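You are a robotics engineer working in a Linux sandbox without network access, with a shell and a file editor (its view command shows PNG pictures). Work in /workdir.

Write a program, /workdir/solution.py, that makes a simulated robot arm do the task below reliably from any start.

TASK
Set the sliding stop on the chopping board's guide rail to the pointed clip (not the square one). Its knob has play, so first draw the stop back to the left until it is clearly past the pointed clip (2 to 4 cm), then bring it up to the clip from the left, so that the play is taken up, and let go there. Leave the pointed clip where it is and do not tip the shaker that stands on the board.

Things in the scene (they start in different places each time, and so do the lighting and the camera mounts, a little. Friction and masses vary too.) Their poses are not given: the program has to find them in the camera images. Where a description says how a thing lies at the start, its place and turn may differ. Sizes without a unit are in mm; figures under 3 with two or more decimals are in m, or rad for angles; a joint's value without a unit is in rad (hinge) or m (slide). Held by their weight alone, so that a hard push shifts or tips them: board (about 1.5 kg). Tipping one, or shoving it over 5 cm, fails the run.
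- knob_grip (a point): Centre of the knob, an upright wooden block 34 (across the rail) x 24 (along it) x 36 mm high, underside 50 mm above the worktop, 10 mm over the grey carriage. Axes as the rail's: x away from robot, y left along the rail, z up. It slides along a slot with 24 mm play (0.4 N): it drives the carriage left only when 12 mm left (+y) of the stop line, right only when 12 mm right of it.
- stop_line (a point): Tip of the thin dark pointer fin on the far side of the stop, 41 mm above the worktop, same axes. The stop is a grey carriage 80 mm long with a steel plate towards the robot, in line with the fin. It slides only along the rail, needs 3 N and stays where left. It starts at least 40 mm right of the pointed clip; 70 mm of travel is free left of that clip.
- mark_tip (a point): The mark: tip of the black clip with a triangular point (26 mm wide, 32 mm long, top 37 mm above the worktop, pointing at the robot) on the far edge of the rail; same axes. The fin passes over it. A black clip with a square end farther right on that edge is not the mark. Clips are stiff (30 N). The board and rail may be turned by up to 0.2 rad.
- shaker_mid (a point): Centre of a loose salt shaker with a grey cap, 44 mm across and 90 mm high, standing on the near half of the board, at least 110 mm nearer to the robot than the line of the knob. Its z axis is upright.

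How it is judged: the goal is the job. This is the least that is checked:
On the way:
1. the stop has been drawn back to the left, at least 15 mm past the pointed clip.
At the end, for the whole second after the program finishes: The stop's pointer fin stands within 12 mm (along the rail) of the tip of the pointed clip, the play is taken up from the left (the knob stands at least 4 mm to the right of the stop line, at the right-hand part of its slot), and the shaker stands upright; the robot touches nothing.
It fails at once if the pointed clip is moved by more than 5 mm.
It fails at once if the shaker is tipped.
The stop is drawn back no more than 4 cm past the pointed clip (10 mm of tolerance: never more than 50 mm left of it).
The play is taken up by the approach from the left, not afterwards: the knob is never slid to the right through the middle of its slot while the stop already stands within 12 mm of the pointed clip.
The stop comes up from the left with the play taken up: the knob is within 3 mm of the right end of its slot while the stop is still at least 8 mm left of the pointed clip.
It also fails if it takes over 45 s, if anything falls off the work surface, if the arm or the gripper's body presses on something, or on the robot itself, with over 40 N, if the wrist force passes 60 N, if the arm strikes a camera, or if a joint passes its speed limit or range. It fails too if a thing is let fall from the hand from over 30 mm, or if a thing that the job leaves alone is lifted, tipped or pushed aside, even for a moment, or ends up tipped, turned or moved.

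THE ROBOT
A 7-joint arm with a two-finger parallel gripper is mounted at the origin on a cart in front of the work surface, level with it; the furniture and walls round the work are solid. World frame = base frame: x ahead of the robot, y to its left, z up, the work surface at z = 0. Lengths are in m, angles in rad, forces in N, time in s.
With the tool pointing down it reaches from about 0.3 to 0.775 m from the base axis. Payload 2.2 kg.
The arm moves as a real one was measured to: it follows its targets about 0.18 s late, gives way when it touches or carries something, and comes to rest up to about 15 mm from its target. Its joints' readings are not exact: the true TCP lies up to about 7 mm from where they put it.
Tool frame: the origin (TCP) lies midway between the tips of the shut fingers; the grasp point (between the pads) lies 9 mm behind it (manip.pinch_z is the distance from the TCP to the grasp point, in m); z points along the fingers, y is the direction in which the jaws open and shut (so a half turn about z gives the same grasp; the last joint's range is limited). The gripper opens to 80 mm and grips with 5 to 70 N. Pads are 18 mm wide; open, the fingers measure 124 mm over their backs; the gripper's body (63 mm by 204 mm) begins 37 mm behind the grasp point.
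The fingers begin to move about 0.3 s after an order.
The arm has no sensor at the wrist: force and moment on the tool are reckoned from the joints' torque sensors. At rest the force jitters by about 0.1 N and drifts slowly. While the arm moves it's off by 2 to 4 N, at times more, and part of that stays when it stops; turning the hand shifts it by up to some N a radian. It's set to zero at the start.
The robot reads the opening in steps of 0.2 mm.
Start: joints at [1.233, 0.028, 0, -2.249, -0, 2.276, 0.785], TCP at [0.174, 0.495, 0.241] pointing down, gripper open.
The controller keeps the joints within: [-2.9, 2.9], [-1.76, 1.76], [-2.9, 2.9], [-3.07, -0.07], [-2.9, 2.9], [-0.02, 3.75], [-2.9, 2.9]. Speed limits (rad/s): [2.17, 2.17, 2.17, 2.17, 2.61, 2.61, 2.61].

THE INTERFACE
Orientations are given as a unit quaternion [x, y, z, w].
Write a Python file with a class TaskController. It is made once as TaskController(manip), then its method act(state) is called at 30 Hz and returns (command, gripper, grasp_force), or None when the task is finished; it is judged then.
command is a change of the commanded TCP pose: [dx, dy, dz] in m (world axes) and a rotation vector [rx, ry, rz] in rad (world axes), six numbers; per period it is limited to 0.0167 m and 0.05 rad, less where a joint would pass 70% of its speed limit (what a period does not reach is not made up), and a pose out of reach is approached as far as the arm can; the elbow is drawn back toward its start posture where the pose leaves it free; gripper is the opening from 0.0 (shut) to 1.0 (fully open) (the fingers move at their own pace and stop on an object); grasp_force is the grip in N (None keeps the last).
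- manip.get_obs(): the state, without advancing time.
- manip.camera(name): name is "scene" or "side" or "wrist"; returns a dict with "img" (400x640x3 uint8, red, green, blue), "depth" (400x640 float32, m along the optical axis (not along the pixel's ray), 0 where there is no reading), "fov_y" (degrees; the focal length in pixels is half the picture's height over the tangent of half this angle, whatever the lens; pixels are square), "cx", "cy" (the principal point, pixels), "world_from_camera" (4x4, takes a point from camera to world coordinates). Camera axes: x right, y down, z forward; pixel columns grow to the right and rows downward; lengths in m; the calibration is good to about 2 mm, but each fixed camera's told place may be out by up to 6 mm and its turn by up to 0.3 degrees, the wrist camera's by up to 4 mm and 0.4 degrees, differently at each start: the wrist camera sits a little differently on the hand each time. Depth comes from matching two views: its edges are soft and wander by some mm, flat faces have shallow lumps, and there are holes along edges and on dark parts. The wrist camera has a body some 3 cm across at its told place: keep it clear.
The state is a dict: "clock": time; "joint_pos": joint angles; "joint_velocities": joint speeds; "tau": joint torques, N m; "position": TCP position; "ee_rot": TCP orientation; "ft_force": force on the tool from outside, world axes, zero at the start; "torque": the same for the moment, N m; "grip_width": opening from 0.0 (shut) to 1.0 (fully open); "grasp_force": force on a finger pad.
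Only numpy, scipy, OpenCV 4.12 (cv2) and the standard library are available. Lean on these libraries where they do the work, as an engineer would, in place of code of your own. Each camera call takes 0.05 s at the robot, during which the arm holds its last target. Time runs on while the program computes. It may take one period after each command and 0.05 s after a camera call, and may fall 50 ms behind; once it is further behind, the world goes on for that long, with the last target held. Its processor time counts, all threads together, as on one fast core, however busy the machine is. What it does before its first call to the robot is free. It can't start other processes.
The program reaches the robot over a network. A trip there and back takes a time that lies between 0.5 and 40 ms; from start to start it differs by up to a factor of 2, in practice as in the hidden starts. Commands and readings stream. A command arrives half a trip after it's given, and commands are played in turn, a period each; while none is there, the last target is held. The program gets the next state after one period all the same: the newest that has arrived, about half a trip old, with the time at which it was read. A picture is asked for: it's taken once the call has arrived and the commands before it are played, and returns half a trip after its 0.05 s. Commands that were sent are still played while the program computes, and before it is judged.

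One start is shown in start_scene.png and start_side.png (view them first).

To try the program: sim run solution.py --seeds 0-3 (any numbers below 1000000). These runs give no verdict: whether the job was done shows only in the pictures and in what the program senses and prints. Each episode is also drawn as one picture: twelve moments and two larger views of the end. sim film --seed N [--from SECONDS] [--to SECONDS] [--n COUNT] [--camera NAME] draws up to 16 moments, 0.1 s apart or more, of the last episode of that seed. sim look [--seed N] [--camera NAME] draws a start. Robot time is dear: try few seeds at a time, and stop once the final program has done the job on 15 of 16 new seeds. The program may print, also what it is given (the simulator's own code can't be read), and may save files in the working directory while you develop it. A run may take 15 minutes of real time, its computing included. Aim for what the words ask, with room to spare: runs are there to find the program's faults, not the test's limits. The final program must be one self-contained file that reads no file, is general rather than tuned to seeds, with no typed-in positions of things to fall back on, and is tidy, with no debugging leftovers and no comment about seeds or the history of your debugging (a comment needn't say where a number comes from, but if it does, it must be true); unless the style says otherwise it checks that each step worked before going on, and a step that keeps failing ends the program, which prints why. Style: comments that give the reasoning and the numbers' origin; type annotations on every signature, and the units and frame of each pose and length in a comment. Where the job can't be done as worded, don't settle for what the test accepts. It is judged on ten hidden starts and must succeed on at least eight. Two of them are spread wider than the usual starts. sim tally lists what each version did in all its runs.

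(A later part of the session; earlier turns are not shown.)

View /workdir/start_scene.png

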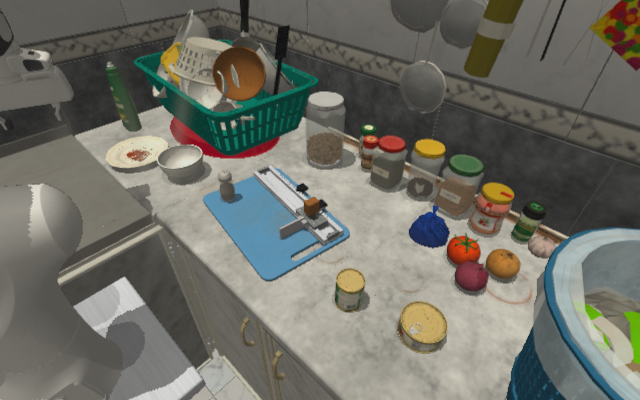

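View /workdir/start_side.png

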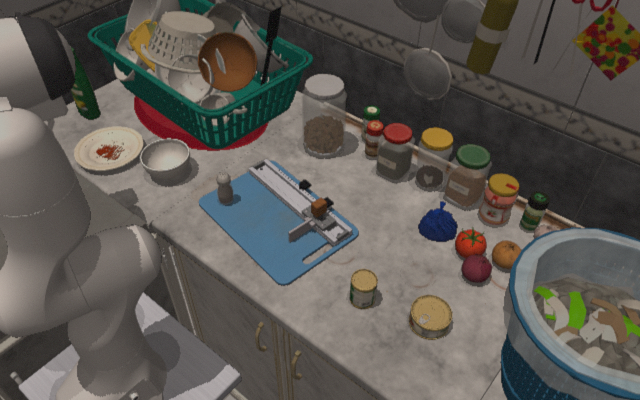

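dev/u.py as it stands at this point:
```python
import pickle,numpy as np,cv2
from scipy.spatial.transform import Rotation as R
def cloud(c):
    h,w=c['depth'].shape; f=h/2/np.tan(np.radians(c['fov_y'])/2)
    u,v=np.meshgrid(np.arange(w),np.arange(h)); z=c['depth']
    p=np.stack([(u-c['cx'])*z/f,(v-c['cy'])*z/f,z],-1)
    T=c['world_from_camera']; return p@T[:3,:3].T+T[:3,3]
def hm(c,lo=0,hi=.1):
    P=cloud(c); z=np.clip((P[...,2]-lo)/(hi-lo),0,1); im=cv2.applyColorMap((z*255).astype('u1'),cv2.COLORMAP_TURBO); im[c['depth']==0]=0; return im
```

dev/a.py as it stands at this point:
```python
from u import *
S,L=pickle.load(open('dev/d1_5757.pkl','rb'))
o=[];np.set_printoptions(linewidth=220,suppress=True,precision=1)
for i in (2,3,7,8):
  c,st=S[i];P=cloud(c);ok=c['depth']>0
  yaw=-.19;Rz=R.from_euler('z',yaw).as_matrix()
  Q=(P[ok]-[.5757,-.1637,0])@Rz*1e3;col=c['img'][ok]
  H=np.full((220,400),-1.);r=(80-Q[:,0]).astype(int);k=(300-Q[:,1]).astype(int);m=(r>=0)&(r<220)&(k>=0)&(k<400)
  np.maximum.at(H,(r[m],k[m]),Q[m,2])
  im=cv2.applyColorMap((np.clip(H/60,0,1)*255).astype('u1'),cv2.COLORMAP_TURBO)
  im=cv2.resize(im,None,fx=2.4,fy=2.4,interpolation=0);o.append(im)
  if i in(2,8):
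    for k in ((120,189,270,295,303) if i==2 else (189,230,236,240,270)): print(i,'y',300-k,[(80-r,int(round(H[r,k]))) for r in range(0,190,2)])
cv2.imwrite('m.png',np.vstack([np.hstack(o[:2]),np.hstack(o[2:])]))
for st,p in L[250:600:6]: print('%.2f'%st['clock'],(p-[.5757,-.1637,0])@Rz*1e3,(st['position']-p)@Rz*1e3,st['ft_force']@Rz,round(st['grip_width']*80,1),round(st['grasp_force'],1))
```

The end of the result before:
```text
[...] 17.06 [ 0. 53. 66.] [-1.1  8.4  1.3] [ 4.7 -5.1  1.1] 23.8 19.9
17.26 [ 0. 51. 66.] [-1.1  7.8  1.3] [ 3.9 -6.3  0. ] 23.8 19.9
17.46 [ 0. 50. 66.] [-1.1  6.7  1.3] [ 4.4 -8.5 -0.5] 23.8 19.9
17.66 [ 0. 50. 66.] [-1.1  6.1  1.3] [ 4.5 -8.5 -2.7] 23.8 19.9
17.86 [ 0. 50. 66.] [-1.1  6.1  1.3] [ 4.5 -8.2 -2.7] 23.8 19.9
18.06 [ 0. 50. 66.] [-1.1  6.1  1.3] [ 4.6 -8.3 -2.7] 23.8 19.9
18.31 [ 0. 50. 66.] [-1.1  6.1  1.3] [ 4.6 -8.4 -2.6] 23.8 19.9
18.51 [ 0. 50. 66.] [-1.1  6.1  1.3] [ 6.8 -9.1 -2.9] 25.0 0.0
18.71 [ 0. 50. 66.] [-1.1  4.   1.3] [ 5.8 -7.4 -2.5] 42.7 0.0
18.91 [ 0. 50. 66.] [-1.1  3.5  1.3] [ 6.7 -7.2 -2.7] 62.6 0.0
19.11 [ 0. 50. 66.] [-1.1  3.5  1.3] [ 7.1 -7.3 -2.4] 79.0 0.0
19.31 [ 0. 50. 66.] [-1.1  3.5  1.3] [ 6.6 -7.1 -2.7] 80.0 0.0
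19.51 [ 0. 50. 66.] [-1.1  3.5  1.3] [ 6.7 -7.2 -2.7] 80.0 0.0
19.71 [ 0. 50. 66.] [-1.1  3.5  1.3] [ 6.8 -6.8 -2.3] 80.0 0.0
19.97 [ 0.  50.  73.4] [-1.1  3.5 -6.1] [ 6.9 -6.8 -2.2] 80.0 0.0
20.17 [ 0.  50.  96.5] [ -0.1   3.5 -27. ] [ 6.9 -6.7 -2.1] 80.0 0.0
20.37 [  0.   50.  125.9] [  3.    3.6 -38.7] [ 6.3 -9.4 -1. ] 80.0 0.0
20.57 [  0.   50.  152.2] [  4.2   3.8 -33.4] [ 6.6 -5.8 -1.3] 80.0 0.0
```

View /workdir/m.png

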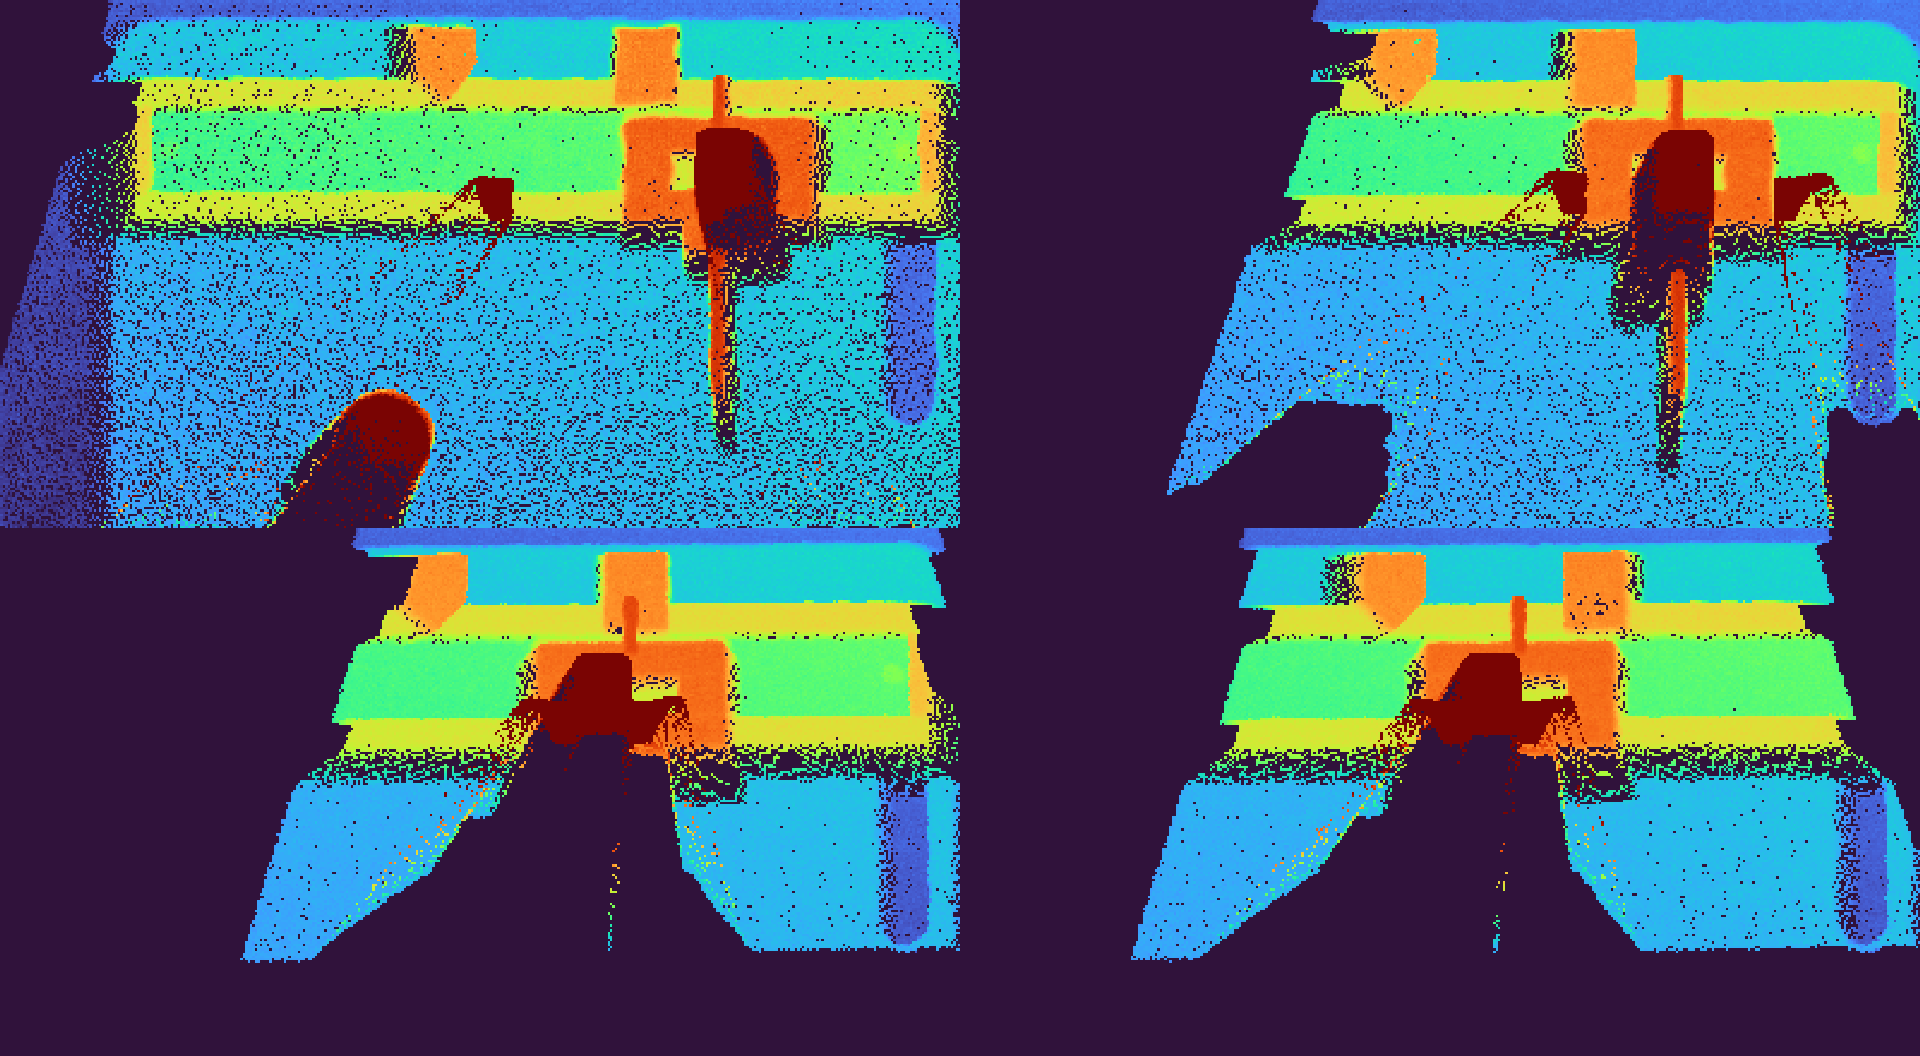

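```bash
cd /workdir; cat > dev/a.py <<'E'
from u import *
S,L=pickle.load(open('dev/d1_5757.pkl','rb'))
np.set_printoptions(linewidth=220,suppress=True,precision=1)
Rz=R.from_euler('z',-.19).as_matrix()
o=[]
for i in (2,3,-1):
  c,st=S[i];P=(cloud(c)-[.5757,-.1637,0])@Rz*1e3;ok=c['depth']>0
  hsv=cv2.cvtColor(c['img'],cv2.COLOR_RGB2HSV);b=(abs(hsv[...,0].astype(int)-103)<12)&(hsv[...,1]>60)&ok&(P[...,2]<25)
  A=np.c_[P[b][:,:2],np.ones(b.sum())];w=np.linalg.lstsq(A,P[b][:,2],rcond=None)[0];print(w*[1000,1000,1])
  Q=P[ok];col=c['img'][ok]
  im=np.zeros((400,900,3),'u1')
  m=(Q[:,2]<110)
  for (x,y,z),cc in zip(Q[m],col[m]):
    if y>90 and x<-30 : im[int(np.clip(390-z*3,0,399)),int(np.clip(600+x*3,0,899))]=(0,0,255)
  for (x,y,z),cc in zip(Q[m],col[m]):
    if y<90 and y>-50: im[int(np.clip(390-z*3,0,399)),int(np.clip(600+x*3,0,899))]=(0,255,0)
  for x in range(-200,100,20): cv2.line(im,(600+3*x,0),(600+3*x,400),(80,80,80));cv2.putText(im,str(x),(600+3*x,12),0,.4,(255,255,255))
  o.append(np.hstack([im,c['img'][...,::-1]]))
cv2.imwrite('m.png',np.vstack(o))
E
python3 dev/a.py
```

View /workdir/m.png

```text
[153.5  70.4  17.3]
[ 11.5 -10.7  15.8]
[14.1 -8.5 16.3]
```

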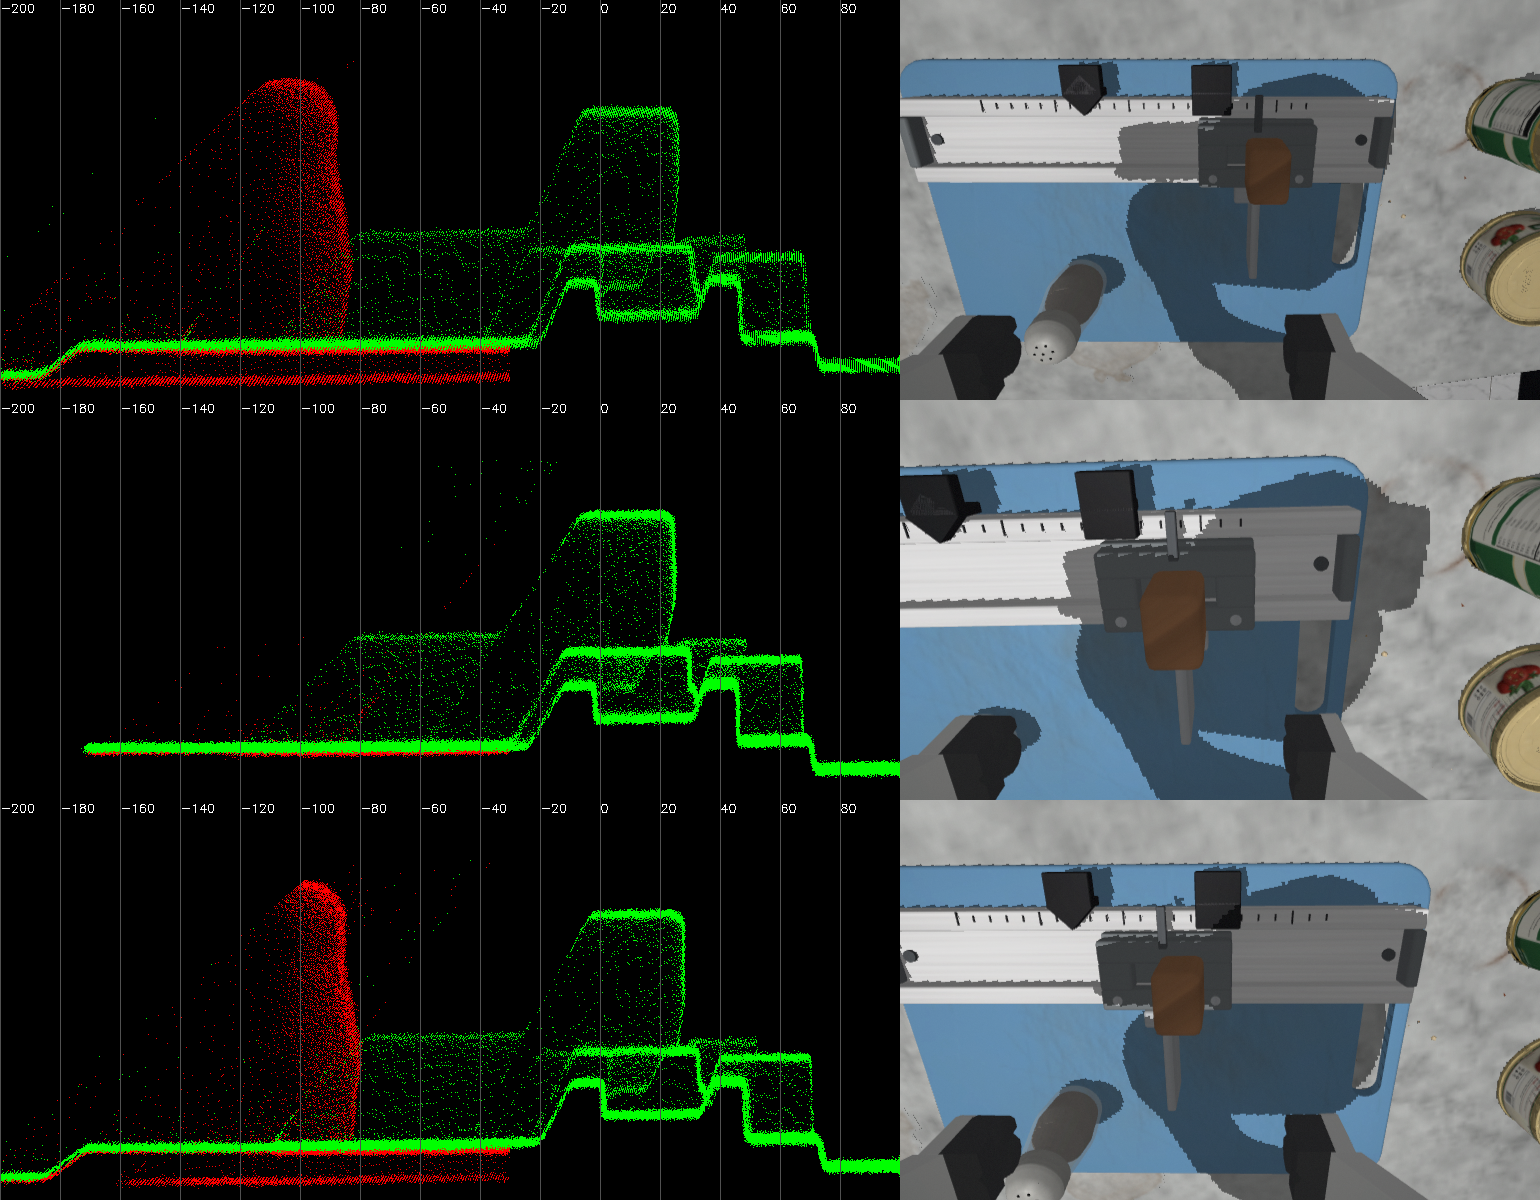

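```bash
cd /workdir; cat > solution.py <<'E'
"""Set the sliding stop to the pointed clip, coming up to it from the left.

The fixed cameras only find the board. Everything else is measured with the wrist camera, which
rides on the far side of the hand and sees knob, fin and clip in one picture even while the knob is
held. Errors of the joints and of the camera mount cancel in distances taken within one picture, so
the stop is moved in steps, each one sized by the last picture.

Units are m, rad, N and s. "World" is the robot's base frame. The "rail frame" is the world turned
about z by the rail's yaw: x across the rail, away from the robot; y along it, to the left; z up.
"""
from __future__ import annotations

from dataclasses import dataclass
from typing import Any, Generator, Iterator

import cv2
import numpy as np
from scipy.spatial.transform import Rotation

Steps = Iterator[np.ndarray]  # one command per period: world shift (m), world rotation vector (rad)
Picture = dict[str, Any]  # as returned by manip.camera

RATE = 30  # control periods per s
ACROSS, ALONG, UP = np.eye(3)  # unit vectors, rail frame

# Sizes from the task (m).
KNOB_HALF_LENGTH = 0.017  # across the rail
KNOB_WIDTH = 0.024  # along the rail, between the jaws
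HALF_PLAY = 0.012
CARRIAGE_LENGTH = 0.080
CLIP_WIDTH = 0.026
JAW_SPAN = 0.080

# Heights above the board's face (m), measured in wrist depth pictures.
WALL_TOP, CLIP_TOP, CARRIAGE_TOP, KNOB_TOP = 0.020, 0.028, 0.031, 0.077
# Strips along the rail, as (from, to) in rail x beyond the knob's line (m), measured likewise.
RAIL_STRIP = (-0.030, 0.045)  # both walls of the rail
CARRIAGE_STRIP = (0.013, 0.020)  # its far rim, whose ends neither knob nor fingers hide
FIN_STRIP = (0.027, 0.037)
CLIP_NOSE_STRIP = (0.028, 0.033)  # narrow on the pointed clip, full width on the square one
CLIP_BACK_STRIP = (0.044, 0.057)  # full width on both, and out of the fin's reach
KNOB_LINE_FROM_BOARD_EDGE = 0.185  # m from the board's near edge, measured likewise

SURVEY_HEIGHT = 0.20  # m, TCP world z: from here the whole rail fits in the wrist picture
HOVER = 0.035  # m, TCP above the knob's top: over twice the arm's 15 mm resting error
GRIP_DEPTH = 0.021  # m, TCP below the knob's top: pads on the knob, tips 25 mm over the carriage
GRIP_FORCE = 10.0  # N: ample for a 3 N stop, and light, so that the pads give if the hand binds
FORCE_LIMIT = 20.0  # N of change in one move: well over the 2 to 4 N error, half the 40 N allowed

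DRAW_BACK = 0.030  # m left of the clip: the middle of the 2 to 4 cm asked for
DRAW_BACK_TOLERANCE = 0.004  # m short of that still leaves 6 mm to spare
PLAY_CHECK_GAP = 0.014  # m left of the clip: the play must be gone before the last 8 mm
SET_TOLERANCE = 0.0012  # m: about what a picture can tell; the approach ends within this
ACCEPT_TOLERANCE = 0.005  # m: beyond this the setting is done again (the task allows 12 mm)
PLAY_TOLERANCE = 0.003  # m from the right end of the slot, as in the task
SLIDE_SPEED = 0.06  # m/s, mean speed with the knob held
FREE_SPEED = 0.10  # m/s, mean speed of the open hand near the rail
TRAVEL_TIME = 3.0  # s for the swing to the board: joints stay near a quarter of their limit
LAST_RETRY_TIME = 25.0  # s: an attempt takes under 20 s, and the job has 45 s
ATTEMPTS = 3


class StepFailed(Exception):
    """A check on a step did not hold; the message says why."""


@dataclass
class RailView:
    """What one wrist picture shows. All lengths in m, rail frame."""

    knob: np.ndarray  # centre of the knob's top face
    stop: float  # y of the stop line
    clips: list[tuple[float, bool]]  # y of each clip in view, and whether it is pointed

    @property
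    def play(self) -> float:
        """How far the knob stands left of the stop line (m); -HALF_PLAY at the slot's right end."""
        return float(self.knob[1] - self.stop)


def rail_axes(yaw: float) -> np.ndarray:
    """Matrix that takes rail-frame vectors to the world, for a rail turned by yaw (rad)."""
    return Rotation.from_euler("z", yaw).as_matrix()


def within(values: np.ndarray, bounds: tuple[float, float]) -> np.ndarray:
    """Mask of the values that lie between the bounds."""
    return (values > bounds[0]) & (values < bounds[1])


def extent(values: np.ndarray) -> tuple[float, float]:
    """Middle and length of the range the values cover, stray ones left out."""
    low, high = np.percentile(values, [1, 99])
    return float(low + high) / 2, float(high - low)


def largest_blob(mask: np.ndarray, name: str) -> np.ndarray:
    """The largest connected part of a pixel mask, taken to be the named thing."""
    count, labels, stats, _ = cv2.connectedComponentsWithStats(mask.astype(np.uint8))
    areas = stats[1:, cv2.CC_STAT_AREA]
    if count < 2 or areas.max() < 200:  # pixels; board and knob cover over a thousand
        raise StepFailed(f"the {name} is not in the picture")
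    return labels == 1 + np.argmax(areas)


def world_points(picture: Picture) -> np.ndarray:
    """World point (m) of each pixel; NaN where the depth has a hole."""
    depth = picture["depth"]
    # Holes are small and scattered (dark clips, edges), so the nearest reading close by fills them.
    nearest = cv2.erode(np.where(depth > 0, depth, np.float32(np.inf)), np.ones((3, 3), np.uint8))
    depth = np.where(depth > 0, depth, np.where(nearest < 10.0, nearest, np.nan))
    rows, columns = np.indices(depth.shape, dtype=np.float32)
    focal = depth.shape[0] / 2 / np.tan(np.radians(picture["fov_y"]) / 2)
    local = np.dstack([(columns - picture["cx"]) * depth / focal,
                       (rows - picture["cy"]) * depth / focal, depth]).astype(np.float32)
    return cv2.transform(local, picture["world_from_camera"][:3])


def colour_mask(picture: Picture, hues: tuple[int, int], saturation: int) -> np.ndarray:
    """Pixels of these OpenCV hues and at least this saturation, in light or in shadow."""
    hsv = cv2.cvtColor(picture["img"], cv2.COLOR_RGB2HSV)
    return cv2.inRange(hsv, (hues[0], saturation, 20), (hues[1], 255, 255)) > 0


def board_mask(picture: Picture, points: np.ndarray) -> np.ndarray:
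    """Pixels on the board: blue, and at worktop level give or take the cameras' errors."""
    return colour_mask(picture, (90, 116), 55) & within(points[..., 2], (-0.015, 0.030))


def find_board(picture: Picture) -> tuple[np.ndarray, float]:
    """From a fixed camera: the middle of the knob's line (m, world, z = 0) and its yaw (rad)."""
    points = world_points(picture)
    face = points[largest_blob(board_mask(picture, points), "board")]
    angle = np.radians(cv2.minAreaRect(np.ascontiguousarray(face[:, :2]))[2])
    yaw = float((angle + np.pi / 4) % (np.pi / 2) - np.pi / 4)  # the side nearer to world y
    face = face @ rail_axes(yaw)
    middle, length = extent(face[:, 1])
    if not 0.30 < length < 0.42:  # the board measures 0.37 m along the rail
        raise StepFailed(f"the blue patch is {length:.2f} m long, which is not the board")
    line = np.percentile(face[:, 0], 1) + KNOB_LINE_FROM_BOARD_EDGE
    return rail_axes(yaw) @ [line, middle, 0.0], yaw


def levelled(picture: Picture) -> tuple[np.ndarray, np.ndarray, np.ndarray]:
    """From the wrist camera: world points, their heights over the board, and the knob top's points.

    Joint and mount errors lift and tilt the cloud by more than the 3 mm that part the clips from
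    the carriage, so heights are taken from a plane fitted to the board. All in m.
    """
    points = world_points(picture)
    face = points[board_mask(picture, points)][::10]
    if len(face) < 300:
        raise StepFailed("the wrist camera does not see the board")
    design = np.c_[face[:, :2], np.ones(len(face))]
    keep = np.ones(len(face), bool)
    for _ in range(3):  # drop the soft edges and fit again
        plane = np.linalg.lstsq(design[keep], face[keep, 2], rcond=None)[0]
        residual = np.abs(design @ plane - face[:, 2])
        keep = residual < 3 * np.median(residual)
    heights = points[..., 2] - points[..., :2] @ plane[:2] - plane[2]
    wood = colour_mask(picture, (4, 19), 90) & (np.abs(heights - KNOB_TOP) < 0.005)
    # Only the board has blue on every side, which rules out onions, tins and the like beside it.
    outline = cv2.convexHull(np.ascontiguousarray(face[keep, :2]))
    rows, columns = np.nonzero(wood)
    edges = np.roll(outline[:, 0], -1, axis=0) - outline[:, 0]
    offsets = points[rows, columns, None, :2] - outline[:, 0]
    inside = (edges[:, 0] * offsets[..., 1] - edges[:, 1] * offsets[..., 0] > 0).all(axis=1)
    wood[rows[~inside], columns[~inside]] = False
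    valid = np.isfinite(heights)
    return points[valid], heights[valid], points[largest_blob(wood, "knob")]


def locate_knob(top: np.ndarray) -> np.ndarray:
    """Centre of the knob's top face from points on it (m, rail frame)."""
    # Close up, the near edge is out of the picture; the far one never is.
    return np.array([np.percentile(top[:, 0], 99) - KNOB_HALF_LENGTH,
                     extent(top[:, 1])[0], np.median(top[:, 2])])


def measure_yaw(picture: Picture, rough_yaw: float) -> float:
    """The rail's yaw (rad, world): the direction in which its two walls look thinnest."""
    points, heights, top = levelled(picture)
    walls = points[np.abs(heights - WALL_TOP) < 0.002] @ rail_axes(rough_yaw)
    walls -= locate_knob(top @ rail_axes(rough_yaw))
    walls = walls[within(walls[:, 0], RAIL_STRIP)]
    if len(walls) < 1000:
        raise StepFailed("the wrist camera does not see the rail")
    turns = np.arange(-0.06, 0.06, 0.001)  # rad; the rough yaw is good to about 0.02
    sharpness = [np.square(np.histogram(walls[:, 0] + turn * walls[:, 1], 120, (-0.06, 0.06))[0]).sum()
                 for turn in turns]
    return rough_yaw + float(turns[np.argmax(sharpness)])


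def runs(values: np.ndarray) -> list[np.ndarray]:
    """Split positions along the rail (m) into the solid stretches they cover."""
    if len(values) == 0:
        return []
    cells = ((values - values.min()) / 0.002).astype(int)
    counts = np.bincount(cells)
    solid = counts > 0.2 * np.percentile(counts[cells], 50)  # soft edges leave thin trails
    _, labels = cv2.connectedComponents(solid.astype(np.uint8)[None])
    return [values[labels[0, cells] == label] for label in range(1, labels.max() + 1)]


def read_rail(picture: Picture, yaw: float) -> RailView:
    """Find knob, stop line and clips in a wrist picture of a rail with this yaw (rad, world)."""
    points, heights, top = levelled(picture)
    knob = locate_knob(top @ rail_axes(yaw))
    points = points @ rail_axes(yaw)
    across, along = points[:, 0] - knob[0], points[:, 1]

    # The fin stands in the middle of the carriage, which is larger and so is found first.
    rim = along[within(across, CARRIAGE_STRIP) & (np.abs(heights - CARRIAGE_TOP) < 0.004)
                & (np.abs(along - knob[1]) < CARRIAGE_LENGTH / 2 + HALF_PLAY + 0.005)]
    stop, length = extent(rim) if len(rim) > 100 else (0.0, 0.0)
    if abs(length - CARRIAGE_LENGTH) > 0.008:
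        raise StepFailed(f"the carriage looks {length * 1e3:.0f} mm long")
    fin = along[within(across, FIN_STRIP) & within(heights, (CARRIAGE_TOP, CARRIAGE_TOP + 0.008))
                & (np.abs(along - stop) < 0.005)]
    if len(fin) > 50:  # from afar the thin fin melts into what lies under it
        stop = float(np.median(fin))

    at_clip_height = within(heights, (CLIP_TOP - 0.003, CLIP_TOP + 0.008))
    noses = along[at_clip_height & within(across, CLIP_NOSE_STRIP)]
    clips = []
    for back in runs(along[at_clip_height & within(across, CLIP_BACK_STRIP)]):
        middle, width = extent(back)
        nose = noses[np.abs(noses - middle) < CLIP_WIDTH / 2]
        if abs(width - CLIP_WIDTH) < 0.006 and len(nose) > 5:
            clips.append((middle, extent(nose)[1] < 0.65 * width))
    return RailView(knob, stop, clips)


class TaskController:
    """Runs the job as a generator that yields one command per control period."""

    def __init__(self, manip: Any) -> None:
        self.manip = manip
        self.state: dict[str, Any] = {}
        self.target = np.zeros(3)  # commanded TCP position (m, world)
        self.attitude = Rotation.identity()  # commanded TCP orientation (world)
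        self.opening = 1.0
        self.yaw = 0.0  # of the rail (rad, world)
        self.mark: float | None = None  # y of the pointed clip as last seen (m, rail frame)
        self.job = self.run()

    def act(self, state: dict[str, Any]) -> tuple[np.ndarray, float, float] | None:
        """The next command, or None once the job has ended."""
        self.state = state
        command = next(self.job, None)
        return None if command is None else (command, self.opening, GRIP_FORCE)

    # Motion

    def tcp(self) -> np.ndarray:
        """Measured TCP position (m, rail frame)."""
        return self.state["position"] @ rail_axes(self.yaw)

    def commanded(self) -> np.ndarray:
        """Commanded TCP position (m, rail frame)."""
        return self.target @ rail_axes(self.yaw)

    def wait(self, duration: float) -> Steps:
        """Hold the target for this many seconds."""
        for _ in range(round(duration * RATE)):
            yield np.zeros(6)

    def settle(self) -> Steps:
        """Wait out the arm's 0.18 s lag, then until it moves under 0.3 mm in 0.1 s."""
        yield from self.wait(0.2)
        for _ in range(10):
            before = self.tcp()
            yield from self.wait(0.1)
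            if np.linalg.norm(self.tcp() - before) < 0.0003:
                return

    def move(self, goal: np.ndarray, duration: float, guarded: bool = True) -> Steps:
        """Go straight to goal (m, rail frame) in duration (s), ending with jaws along the rail."""
        shift = rail_axes(self.yaw) @ goal - self.target
        upright = Rotation.from_euler("xz", [np.pi, self.yaw])  # camera on the far side
        turn = (upright * self.attitude.inv()).as_rotvec()
        force = self.state["ft_force"].copy()
        phase = np.linspace(0.0, 1.0, round(duration * RATE) + 1)
        for share in np.diff(phase ** 2 * (3 - 2 * phase)):  # starts and ends at rest
            if guarded and np.linalg.norm(self.state["ft_force"] - force) > FORCE_LIMIT:
                raise StepFailed("the hand met resistance")
            self.target = self.target + share * shift
            self.attitude = Rotation.from_rotvec(share * turn) * self.attitude
            yield share * np.r_[shift, turn]
        yield from self.settle()

    def glide(self, goal: np.ndarray, speed: float) -> Steps:
        """Move to goal (m, rail frame) at about this speed (m/s), short steps more gently."""
        yield from self.move(goal, 0.3 + float(np.linalg.norm(goal - self.commanded())) / speed)

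    def set_jaws(self, opening: float) -> Steps:
        """Order an opening (0 to 1) and wait until the fingers have stopped."""
        self.opening = opening
        yield from self.wait(0.6)  # they only begin after 0.3 s
        for _ in range(15):
            before = self.state["grip_width"]
            yield from self.wait(0.1)
            if abs(self.state["grip_width"] - before) * JAW_SPAN < 0.0005:
                return

    # Sensing

    def look(self) -> Generator[np.ndarray, None, RailView]:
        """Read the rail with the wrist camera; a bad picture is taken again, twice at most."""
        for _ in range(3):
            try:
                return read_rail(self.manip.camera("wrist"), self.yaw)
            except StepFailed as fault:
                reason = str(fault)
            yield from self.wait(0.1)
        raise StepFailed(reason)

    def gauge(self) -> Generator[np.ndarray, None, tuple[float, float]]:
        """How far the stop is left of the pointed clip, and the knob left of the stop (m)."""
        for _ in range(3):
            view = yield from self.look()
            # The fin can hide the point, so the clip is known by its place. Clips are 26 mm wide,
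            # so no other can be within half of that.
            for clip, _ in view.clips:
                if abs(clip - self.mark) < CLIP_WIDTH / 2:
                    self.mark = clip
                    return view.stop - clip, view.play
        raise StepFailed("the pointed clip is no longer where it was seen")

    def check_grip(self) -> None:
        """Fail unless the jaws stand as far apart as the knob is wide."""
        width = self.state["grip_width"] * JAW_SPAN
        if abs(width - KNOB_WIDTH) > 0.004:
            raise StepFailed(f"the jaws are {width * 1e3:.0f} mm apart, so not on the knob")

    # The steps of the job

    def find_survey_place(self) -> np.ndarray:
        """Set the rough yaw; return the TCP place that overlooks the rail (m, world)."""
        faults = []
        for name in ("scene", "side"):
            try:
                middle, self.yaw = find_board(self.manip.camera(name))
                return middle + SURVEY_HEIGHT * UP
            except StepFailed as fault:
                faults.append(f"{name} camera: {fault}")
        raise StepFailed("; ".join(faults))

    def survey(self, place: np.ndarray) -> Generator[np.ndarray, None, RailView]:
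        """Look down on the whole rail from place (m, world) and pick out the pointed clip."""
        far = np.linalg.norm(place - self.target) > 0.3
        # The force reading shifts by several N as the hand turns, so this high move is unguarded.
        yield from self.move(place @ rail_axes(self.yaw), TRAVEL_TIME if far else 1.2, guarded=False)
        if self.mark is not None:
            return (yield from self.look())
        self.yaw = measure_yaw(self.manip.camera("wrist"), self.yaw)
        view = yield from self.look()
        pointed = [clip for clip, is_pointed in view.clips if is_pointed]
        if len(pointed) != 1:
            raise StepFailed(f"{len(pointed)} of the {len(view.clips)} clips seen are pointed")
        if pointed[0] - view.stop < 0.030:  # the task says 40 mm or more
            raise StepFailed("the pointed clip is not left of the stop")
        self.mark = pointed[0]
        return view

    def grasp_knob(self, knob: np.ndarray) -> Generator[np.ndarray, None, RailView]:
        """Take the knob (top centre in m, rail frame) by the faces that push it along the rail."""
        yield from self.glide(knob + HOVER * UP, FREE_SPEED)
        view = yield from self.look()
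        for _ in range(3):
            # Shifting the target by the miss that is seen also makes up for the arm's own error.
            miss = view.knob - GRIP_DEPTH * UP - self.tcp()
            yield from self.glide(self.commanded() + miss, FREE_SPEED)
            view = yield from self.look()
            if np.abs(view.knob - GRIP_DEPTH * UP - self.tcp()).max() < 0.005:  # pads stay on it
                break
        else:
            raise StepFailed("the hand does not come to rest round the knob")
        yield from self.set_jaws(0.0)
        self.check_grip()
        return (yield from self.look())

    def drive_knob(self, distance: float) -> Steps:
        """Start the held knob on a stroke of distance (m, along the rail, positive to the left).

        The goal counts from where the hand really is, so the arm does not lean on the rail
        sideways, and friction leaves the stroke some mm short, never long.
        """
        yield from self.glide(self.tcp() + distance * ALONG, SLIDE_SPEED)
        self.check_grip()

    def nudge_knob(self, distance: float) -> Steps:
        """Carry the stroke on by distance (m, along the rail), keeping the arm's push on it."""
        yield from self.glide(self.commanded() + distance * ALONG, SLIDE_SPEED)
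        self.check_grip()

    def draw_back(self, knob: float) -> Generator[np.ndarray, None, tuple[float, float]]:
        """Draw the stop left past the clip from knob y (m, rail frame); returns as gauge does."""
        yield from self.drive_knob(max(self.mark + DRAW_BACK + HALF_PLAY - knob, 0.0))
        for _ in range(4):
            gap, play = yield from self.gauge()
            if gap > DRAW_BACK - DRAW_BACK_TOLERANCE:
                print(f"drawn back {gap * 1e3:.1f} mm past the clip")
                return gap, play
            yield from self.nudge_knob(DRAW_BACK - gap)
        raise StepFailed(f"the stop sticks {gap * 1e3:.0f} mm left of the clip")

    def bring_up(self, gap: float, play: float) -> Steps:
        """Take up the play, then push the stop right to the clip; gap and play as from gauge (m)."""
        yield from self.drive_knob(-(play + HALF_PLAY) - (gap - PLAY_CHECK_GAP))
        for _ in range(3):
            gap, play = yield from self.gauge()
            if play < PLAY_TOLERANCE - HALF_PLAY:
                break
            yield from self.nudge_knob(-(play + HALF_PLAY))
        else:
            raise StepFailed("the knob does not reach the right end of its slot")
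        print(f"play taken up (knob {-play * 1e3:.1f} mm right of the fin) {gap * 1e3:.1f} mm before the clip")
        for _ in range(6):
            if gap < SET_TOLERANCE:
                break
            # Going back would undo the play, so long steps stop short and the last is a small one.
            yield from self.nudge_knob(-gap if gap < 0.005 else -0.8 * gap)
            gap, play = yield from self.gauge()
        if abs(gap) > ACCEPT_TOLERANCE:
            raise StepFailed(f"the approach ended {gap * 1e3:+.0f} mm from the clip")

    def let_go(self) -> Steps:
        """Open the hand where it stands, then lift it straight up, clear of the knob."""
        yield from self.set_jaws(1.0)
        if self.state["grip_width"] < 0.8:
            raise StepFailed("the hand does not open")
        yield from self.move(self.commanded() + (GRIP_DEPTH + HOVER) * UP, 0.8, guarded=False)

    def confirm(self) -> Steps:
        """With the hand clear, check that letting go has disturbed neither stop nor knob."""
        gap, play = yield from self.gauge()
        result = f"fin {gap * 1e3:+.1f} mm from the clip, knob {-play * 1e3:.1f} mm right of the fin"
        # Half way from the slot's middle to its end is 6 mm; the task asks for 4 mm.
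        if abs(gap) > ACCEPT_TOLERANCE or play > -HALF_PLAY / 2:
            raise StepFailed(f"after letting go: {result}")
        print(f"done: {result}")

    def attempt(self, place: np.ndarray) -> Steps:
        """The whole setting once, starting with a look from place (m, world)."""
        view = yield from self.survey(place)
        view = yield from self.grasp_knob(view.knob)
        gap, play = yield from self.draw_back(view.knob[1])
        yield from self.bring_up(gap, play)
        yield from self.let_go()
        yield from self.confirm()

    def run(self) -> Steps:
        """Do the job, afresh after a failed step while time allows; else say why it ends."""
        self.target = self.state["position"].copy()
        self.attitude = Rotation.from_quat(self.state["ee_rot"])
        try:
            place = self.find_survey_place()
            for _ in range(ATTEMPTS):
                try:
                    yield from self.attempt(place)
                    return
                except StepFailed as fault:
                    reason = str(fault)
                    print(f"attempt failed: {reason}")
                yield from self.let_go()
                if self.state["clock"] > LAST_RETRY_TIME:
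                    break
            raise StepFailed(reason)
        except StepFailed as fault:
            print(f"giving up: {fault}")
E
cat > dev/off.py <<'E'
import sys,time,pickle;sys.path.insert(0,'/workdir')
from solution import *
np.set_printoptions(suppress=True,precision=1)
S,L=pickle.load(open('dev/d1_5757.pkl','rb'))
print(find_board(S[0][0])[0]*1e3,find_board(S[0][0])[1],find_board(S[1][0])[0]*1e3,find_board(S[1][0])[1])
t=time.time();yaw=measure_yaw(S[2][0],-.187);print(yaw,time.time()-t,measure_yaw(S[2][0],-.21),measure_yaw(S[-1][0],-.17))
for c,st in S[2:]:
    t=time.time();v=read_rail(c,yaw);print(v.knob*1e3,(v.knob-st['position']@rail_axes(yaw))*1e3,'stop %.1f play %.1f'%(v.stop*1e3,v.play*1e3),[(round(a*1e3,1),b) for a,b in v.clips],round(time.time()-t,3))
E
python3 dev/off.py
```

```text
[594.1 -83.6   0. ] -0.19151270767756046 [590.  -79.2   0. ] -0.19227450490737752
-0.19099999999999995 0.045992136001586914 -0.19099999999999992 -0.20099999999999998
[604.8 -53.   92.6] [  11.9  -52.  -106.9] stop -50.8 play -2.2 [(-20.9, False), (63.5, True)] 0.047
[603.7 -53.2  91.6] [  9.6  -4.7 -38.1] stop -50.4 play -2.9 [(-20.5, False), (63.3, True)] 0.04
[603.6 -52.5  91.2] [11.1 -2.8 23.4] stop -49.4 play -3.0 [(-19.3, False)] 0.041
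[603.6 -52.9  91.1] [11.1 -2.9 23.8] stop -49.3 play -3.6 [(-19.2, False)] 0.041
[604.9 -33.3  91.1] [11.2 -3.  23.8] stop -45.0 play 11.7 [(-17.9, False)] 0.041
[605.7  -2.6  91.1] [11.1 -2.9 23.8] stop -14.3 play 11.7 [(-16.2, False), (65.4, True)] 0.039
[605.7  27.1  91.1] [11.2 -3.  23.8] stop 15.6 play 11.5 [(-15.7, False), (67.8, True)] 0.04
[606.1  10.7  91.1] [11.1 -3.1 23.8] stop 13.5 play -2.9 [(-17.8, False), (65.6, True)] 0.044
[606.3   1.5  91.1] [11.1 -3.2 23.8] stop 13.0 play -11.4 [(-18.4, False), (65.0, True)] 0.04
[606.2   1.4  91.1] [11.  -0.6 23.8] stop 13.0 play -11.6 [(-18.4, False), (64.4, True)] 0.037
[606.9   0.1  91.8] [  8.8  -2.5 -72.7] stop 11.4 play -11.3 [(-20.2, False), (63.2, True)] 0.042
```

```bash
cd /workdir; cat > dev/wrap.txt <<'E'

import pickle
_Base=TaskController
class _M:
    def __init__(s,m,o): s.m=m;s.o=o
    def camera(s,n):
        c=s.m.camera(n);s.o.shots.append((n,c,s.o.state,s.o.yaw));return c
class TaskController(_Base):
    def __init__(s,m):
        s.shots=[];s.log=[];super().__init__(_M(m,s))
    def act(s,st):
        r=super().act(st);s.log.append((st,s.target.copy()))
        if r is None:
            s.manip.camera('scene')
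            n='%d'%(s.shots[0][1]['world_from_camera'][0,3]*1e6);print('dump',n)
            pickle.dump((s.shots,s.log),open('/workdir/dev/r_%s.pkl'%n,'wb'))
        return r
    def gauge(s):
        g=yield from super().gauge()
        s.manip.camera('scene')
        print('  t%.1f gap %.1f play %.1f mark %.1f'%(s.state['clock'],g[0]*1e3,g[1]*1e3,s.mark*1e3),np.round((s.tcp()-s.commanded())*1e3,1))
        return g
    def grasp_knob(s,k):
        v=yield from super().grasp_knob(k)
        print('  t%.1f grasp'%s.state['clock'],np.round((v.knob-s.tcp())*1e3,1),'knob',v.knob.round(3),'gap %.0f play %.1f yaw %.3f'%((v.stop-s.mark)*1e3,v.play*1e3,s.yaw))
        return v
E
cat solution.py dev/wrap.txt > dev/run.py; sim run dev/run.py --seeds 0-2
```

```text
seed 0: ran (33.36 s)
  peaks (forces smoothed over 0.04 s; joint_speed as a share of its limit): {'wrist_N': 6.62, 'joint_speed': 0.23}
  printed:
      t8.9 grasp [-0.2 -2.9 19.8] knob [ 0.603 -0.059  0.091] gap -113 play -7.1 yaw -0.188
    attempt failed: the pointed clip is no longer where it was seen
      t20.1 grasp [ 1.9 -2.9 21.7] knob [0.599 0.089 0.091] gap 21 play 6.7 yaw -0.188
    attempt failed: the pointed clip is no longer where it was seen
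      t28.8 grasp [ 2.  -2.9 21.6] knob [0.598 0.092 0.091] gap 24 play 6.7 yaw -0.188
    attempt failed: the pointed clip is no longer where it was seen
    giving up: the pointed clip is no longer where it was seen
    dump 85515
seed 1: ran (20.16 s)
  peaks (forces smoothed over 0.04 s; joint_speed as a share of its limit): {'wrist_N': 8.03, 'joint_speed': 0.18}
  printed:
      t8.5 grasp [-0.6  1.5 21. ] knob [ 0.557 -0.125  0.089] gap -70 play -9.2 yaw 0.178
      t11.2 gap 15.5 play 11.5 mark -40.2 [ 3.8 -8.9 -0.2]
      t12.1 gap 29.9 play 11.5 mark -39.8 [ 3.6 -8.6 -0.2]
    drawn back 29.9 mm past the clip
      t13.6 gap 27.3 play -12.2 mark -43.3 [0.2 9.6 0.2]
    play taken up (knob 12.2 mm right of the fin) 27.3 mm before the clip
      t14.7 gap 9.0 play -11.9 mark -47.3 [-1.   9.5  0.2]
      t15.6 gap 3.1 play -11.9 mark -47.8 [-1.2 10.2  0.2]
      t16.4 gap 0.8 play -11.7 mark -48.6 [-1.5 10.4  0.2]
      t18.7 gap 0.8 play -11.6 mark -49.6 [ 3.2  3.6 -2. ]
    done: fin +0.8 mm from the clip, knob 11.6 mm right of the fin
    dump 101686
seed 2: ran (21.74 s)
  peaks (forces smoothed over 0.04 s; joint_speed as a share of its limit): {'wrist_N': 8.04, 'joint_speed': 0.23}
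  printed:
      t9.2 grasp [-0.7 -1.6 20.7] knob [ 0.577 -0.076  0.089] gap -106 play -9.1 yaw -0.166
      t12.5 gap 10.2 play 11.6 mark 50.8 [ 0.6 -8.6  0. ]
      t13.6 gap 26.7 play 11.5 mark 54.3 [-2.2 -8.4  0. ]
    drawn back 26.7 mm past the clip
      t15.0 gap 25.3 play -11.7 mark 51.5 [ 3.3  8.8 -0.1]
    play taken up (knob 11.7 mm right of the fin) 25.3 mm before the clip
      t16.0 gap 7.9 play -11.8 mark 50.5 [ 3.5 10.5 -0.1]
      t16.9 gap 2.1 play -11.6 mark 50.5 [ 3.5 11.1 -0.1]
      t17.7 gap 0.3 play -11.9 mark 50.6 [ 3.5 11.4 -0.1]
      t20.3 gap 0.4 play -11.9 mark 49.2 [ 7.8  4.  -2.3]
    done: fin +0.4 mm from the clip, knob 11.9 mm right of the fin
    dump 80850
seed 0 drawn, picture: /workdir/pics/film_5_0.png
seed 1 drawn, picture: /workdir/pics/film_5_1.png
seed 2 drawn, picture: /workdir/pics/film_5_2.png
3 run
```

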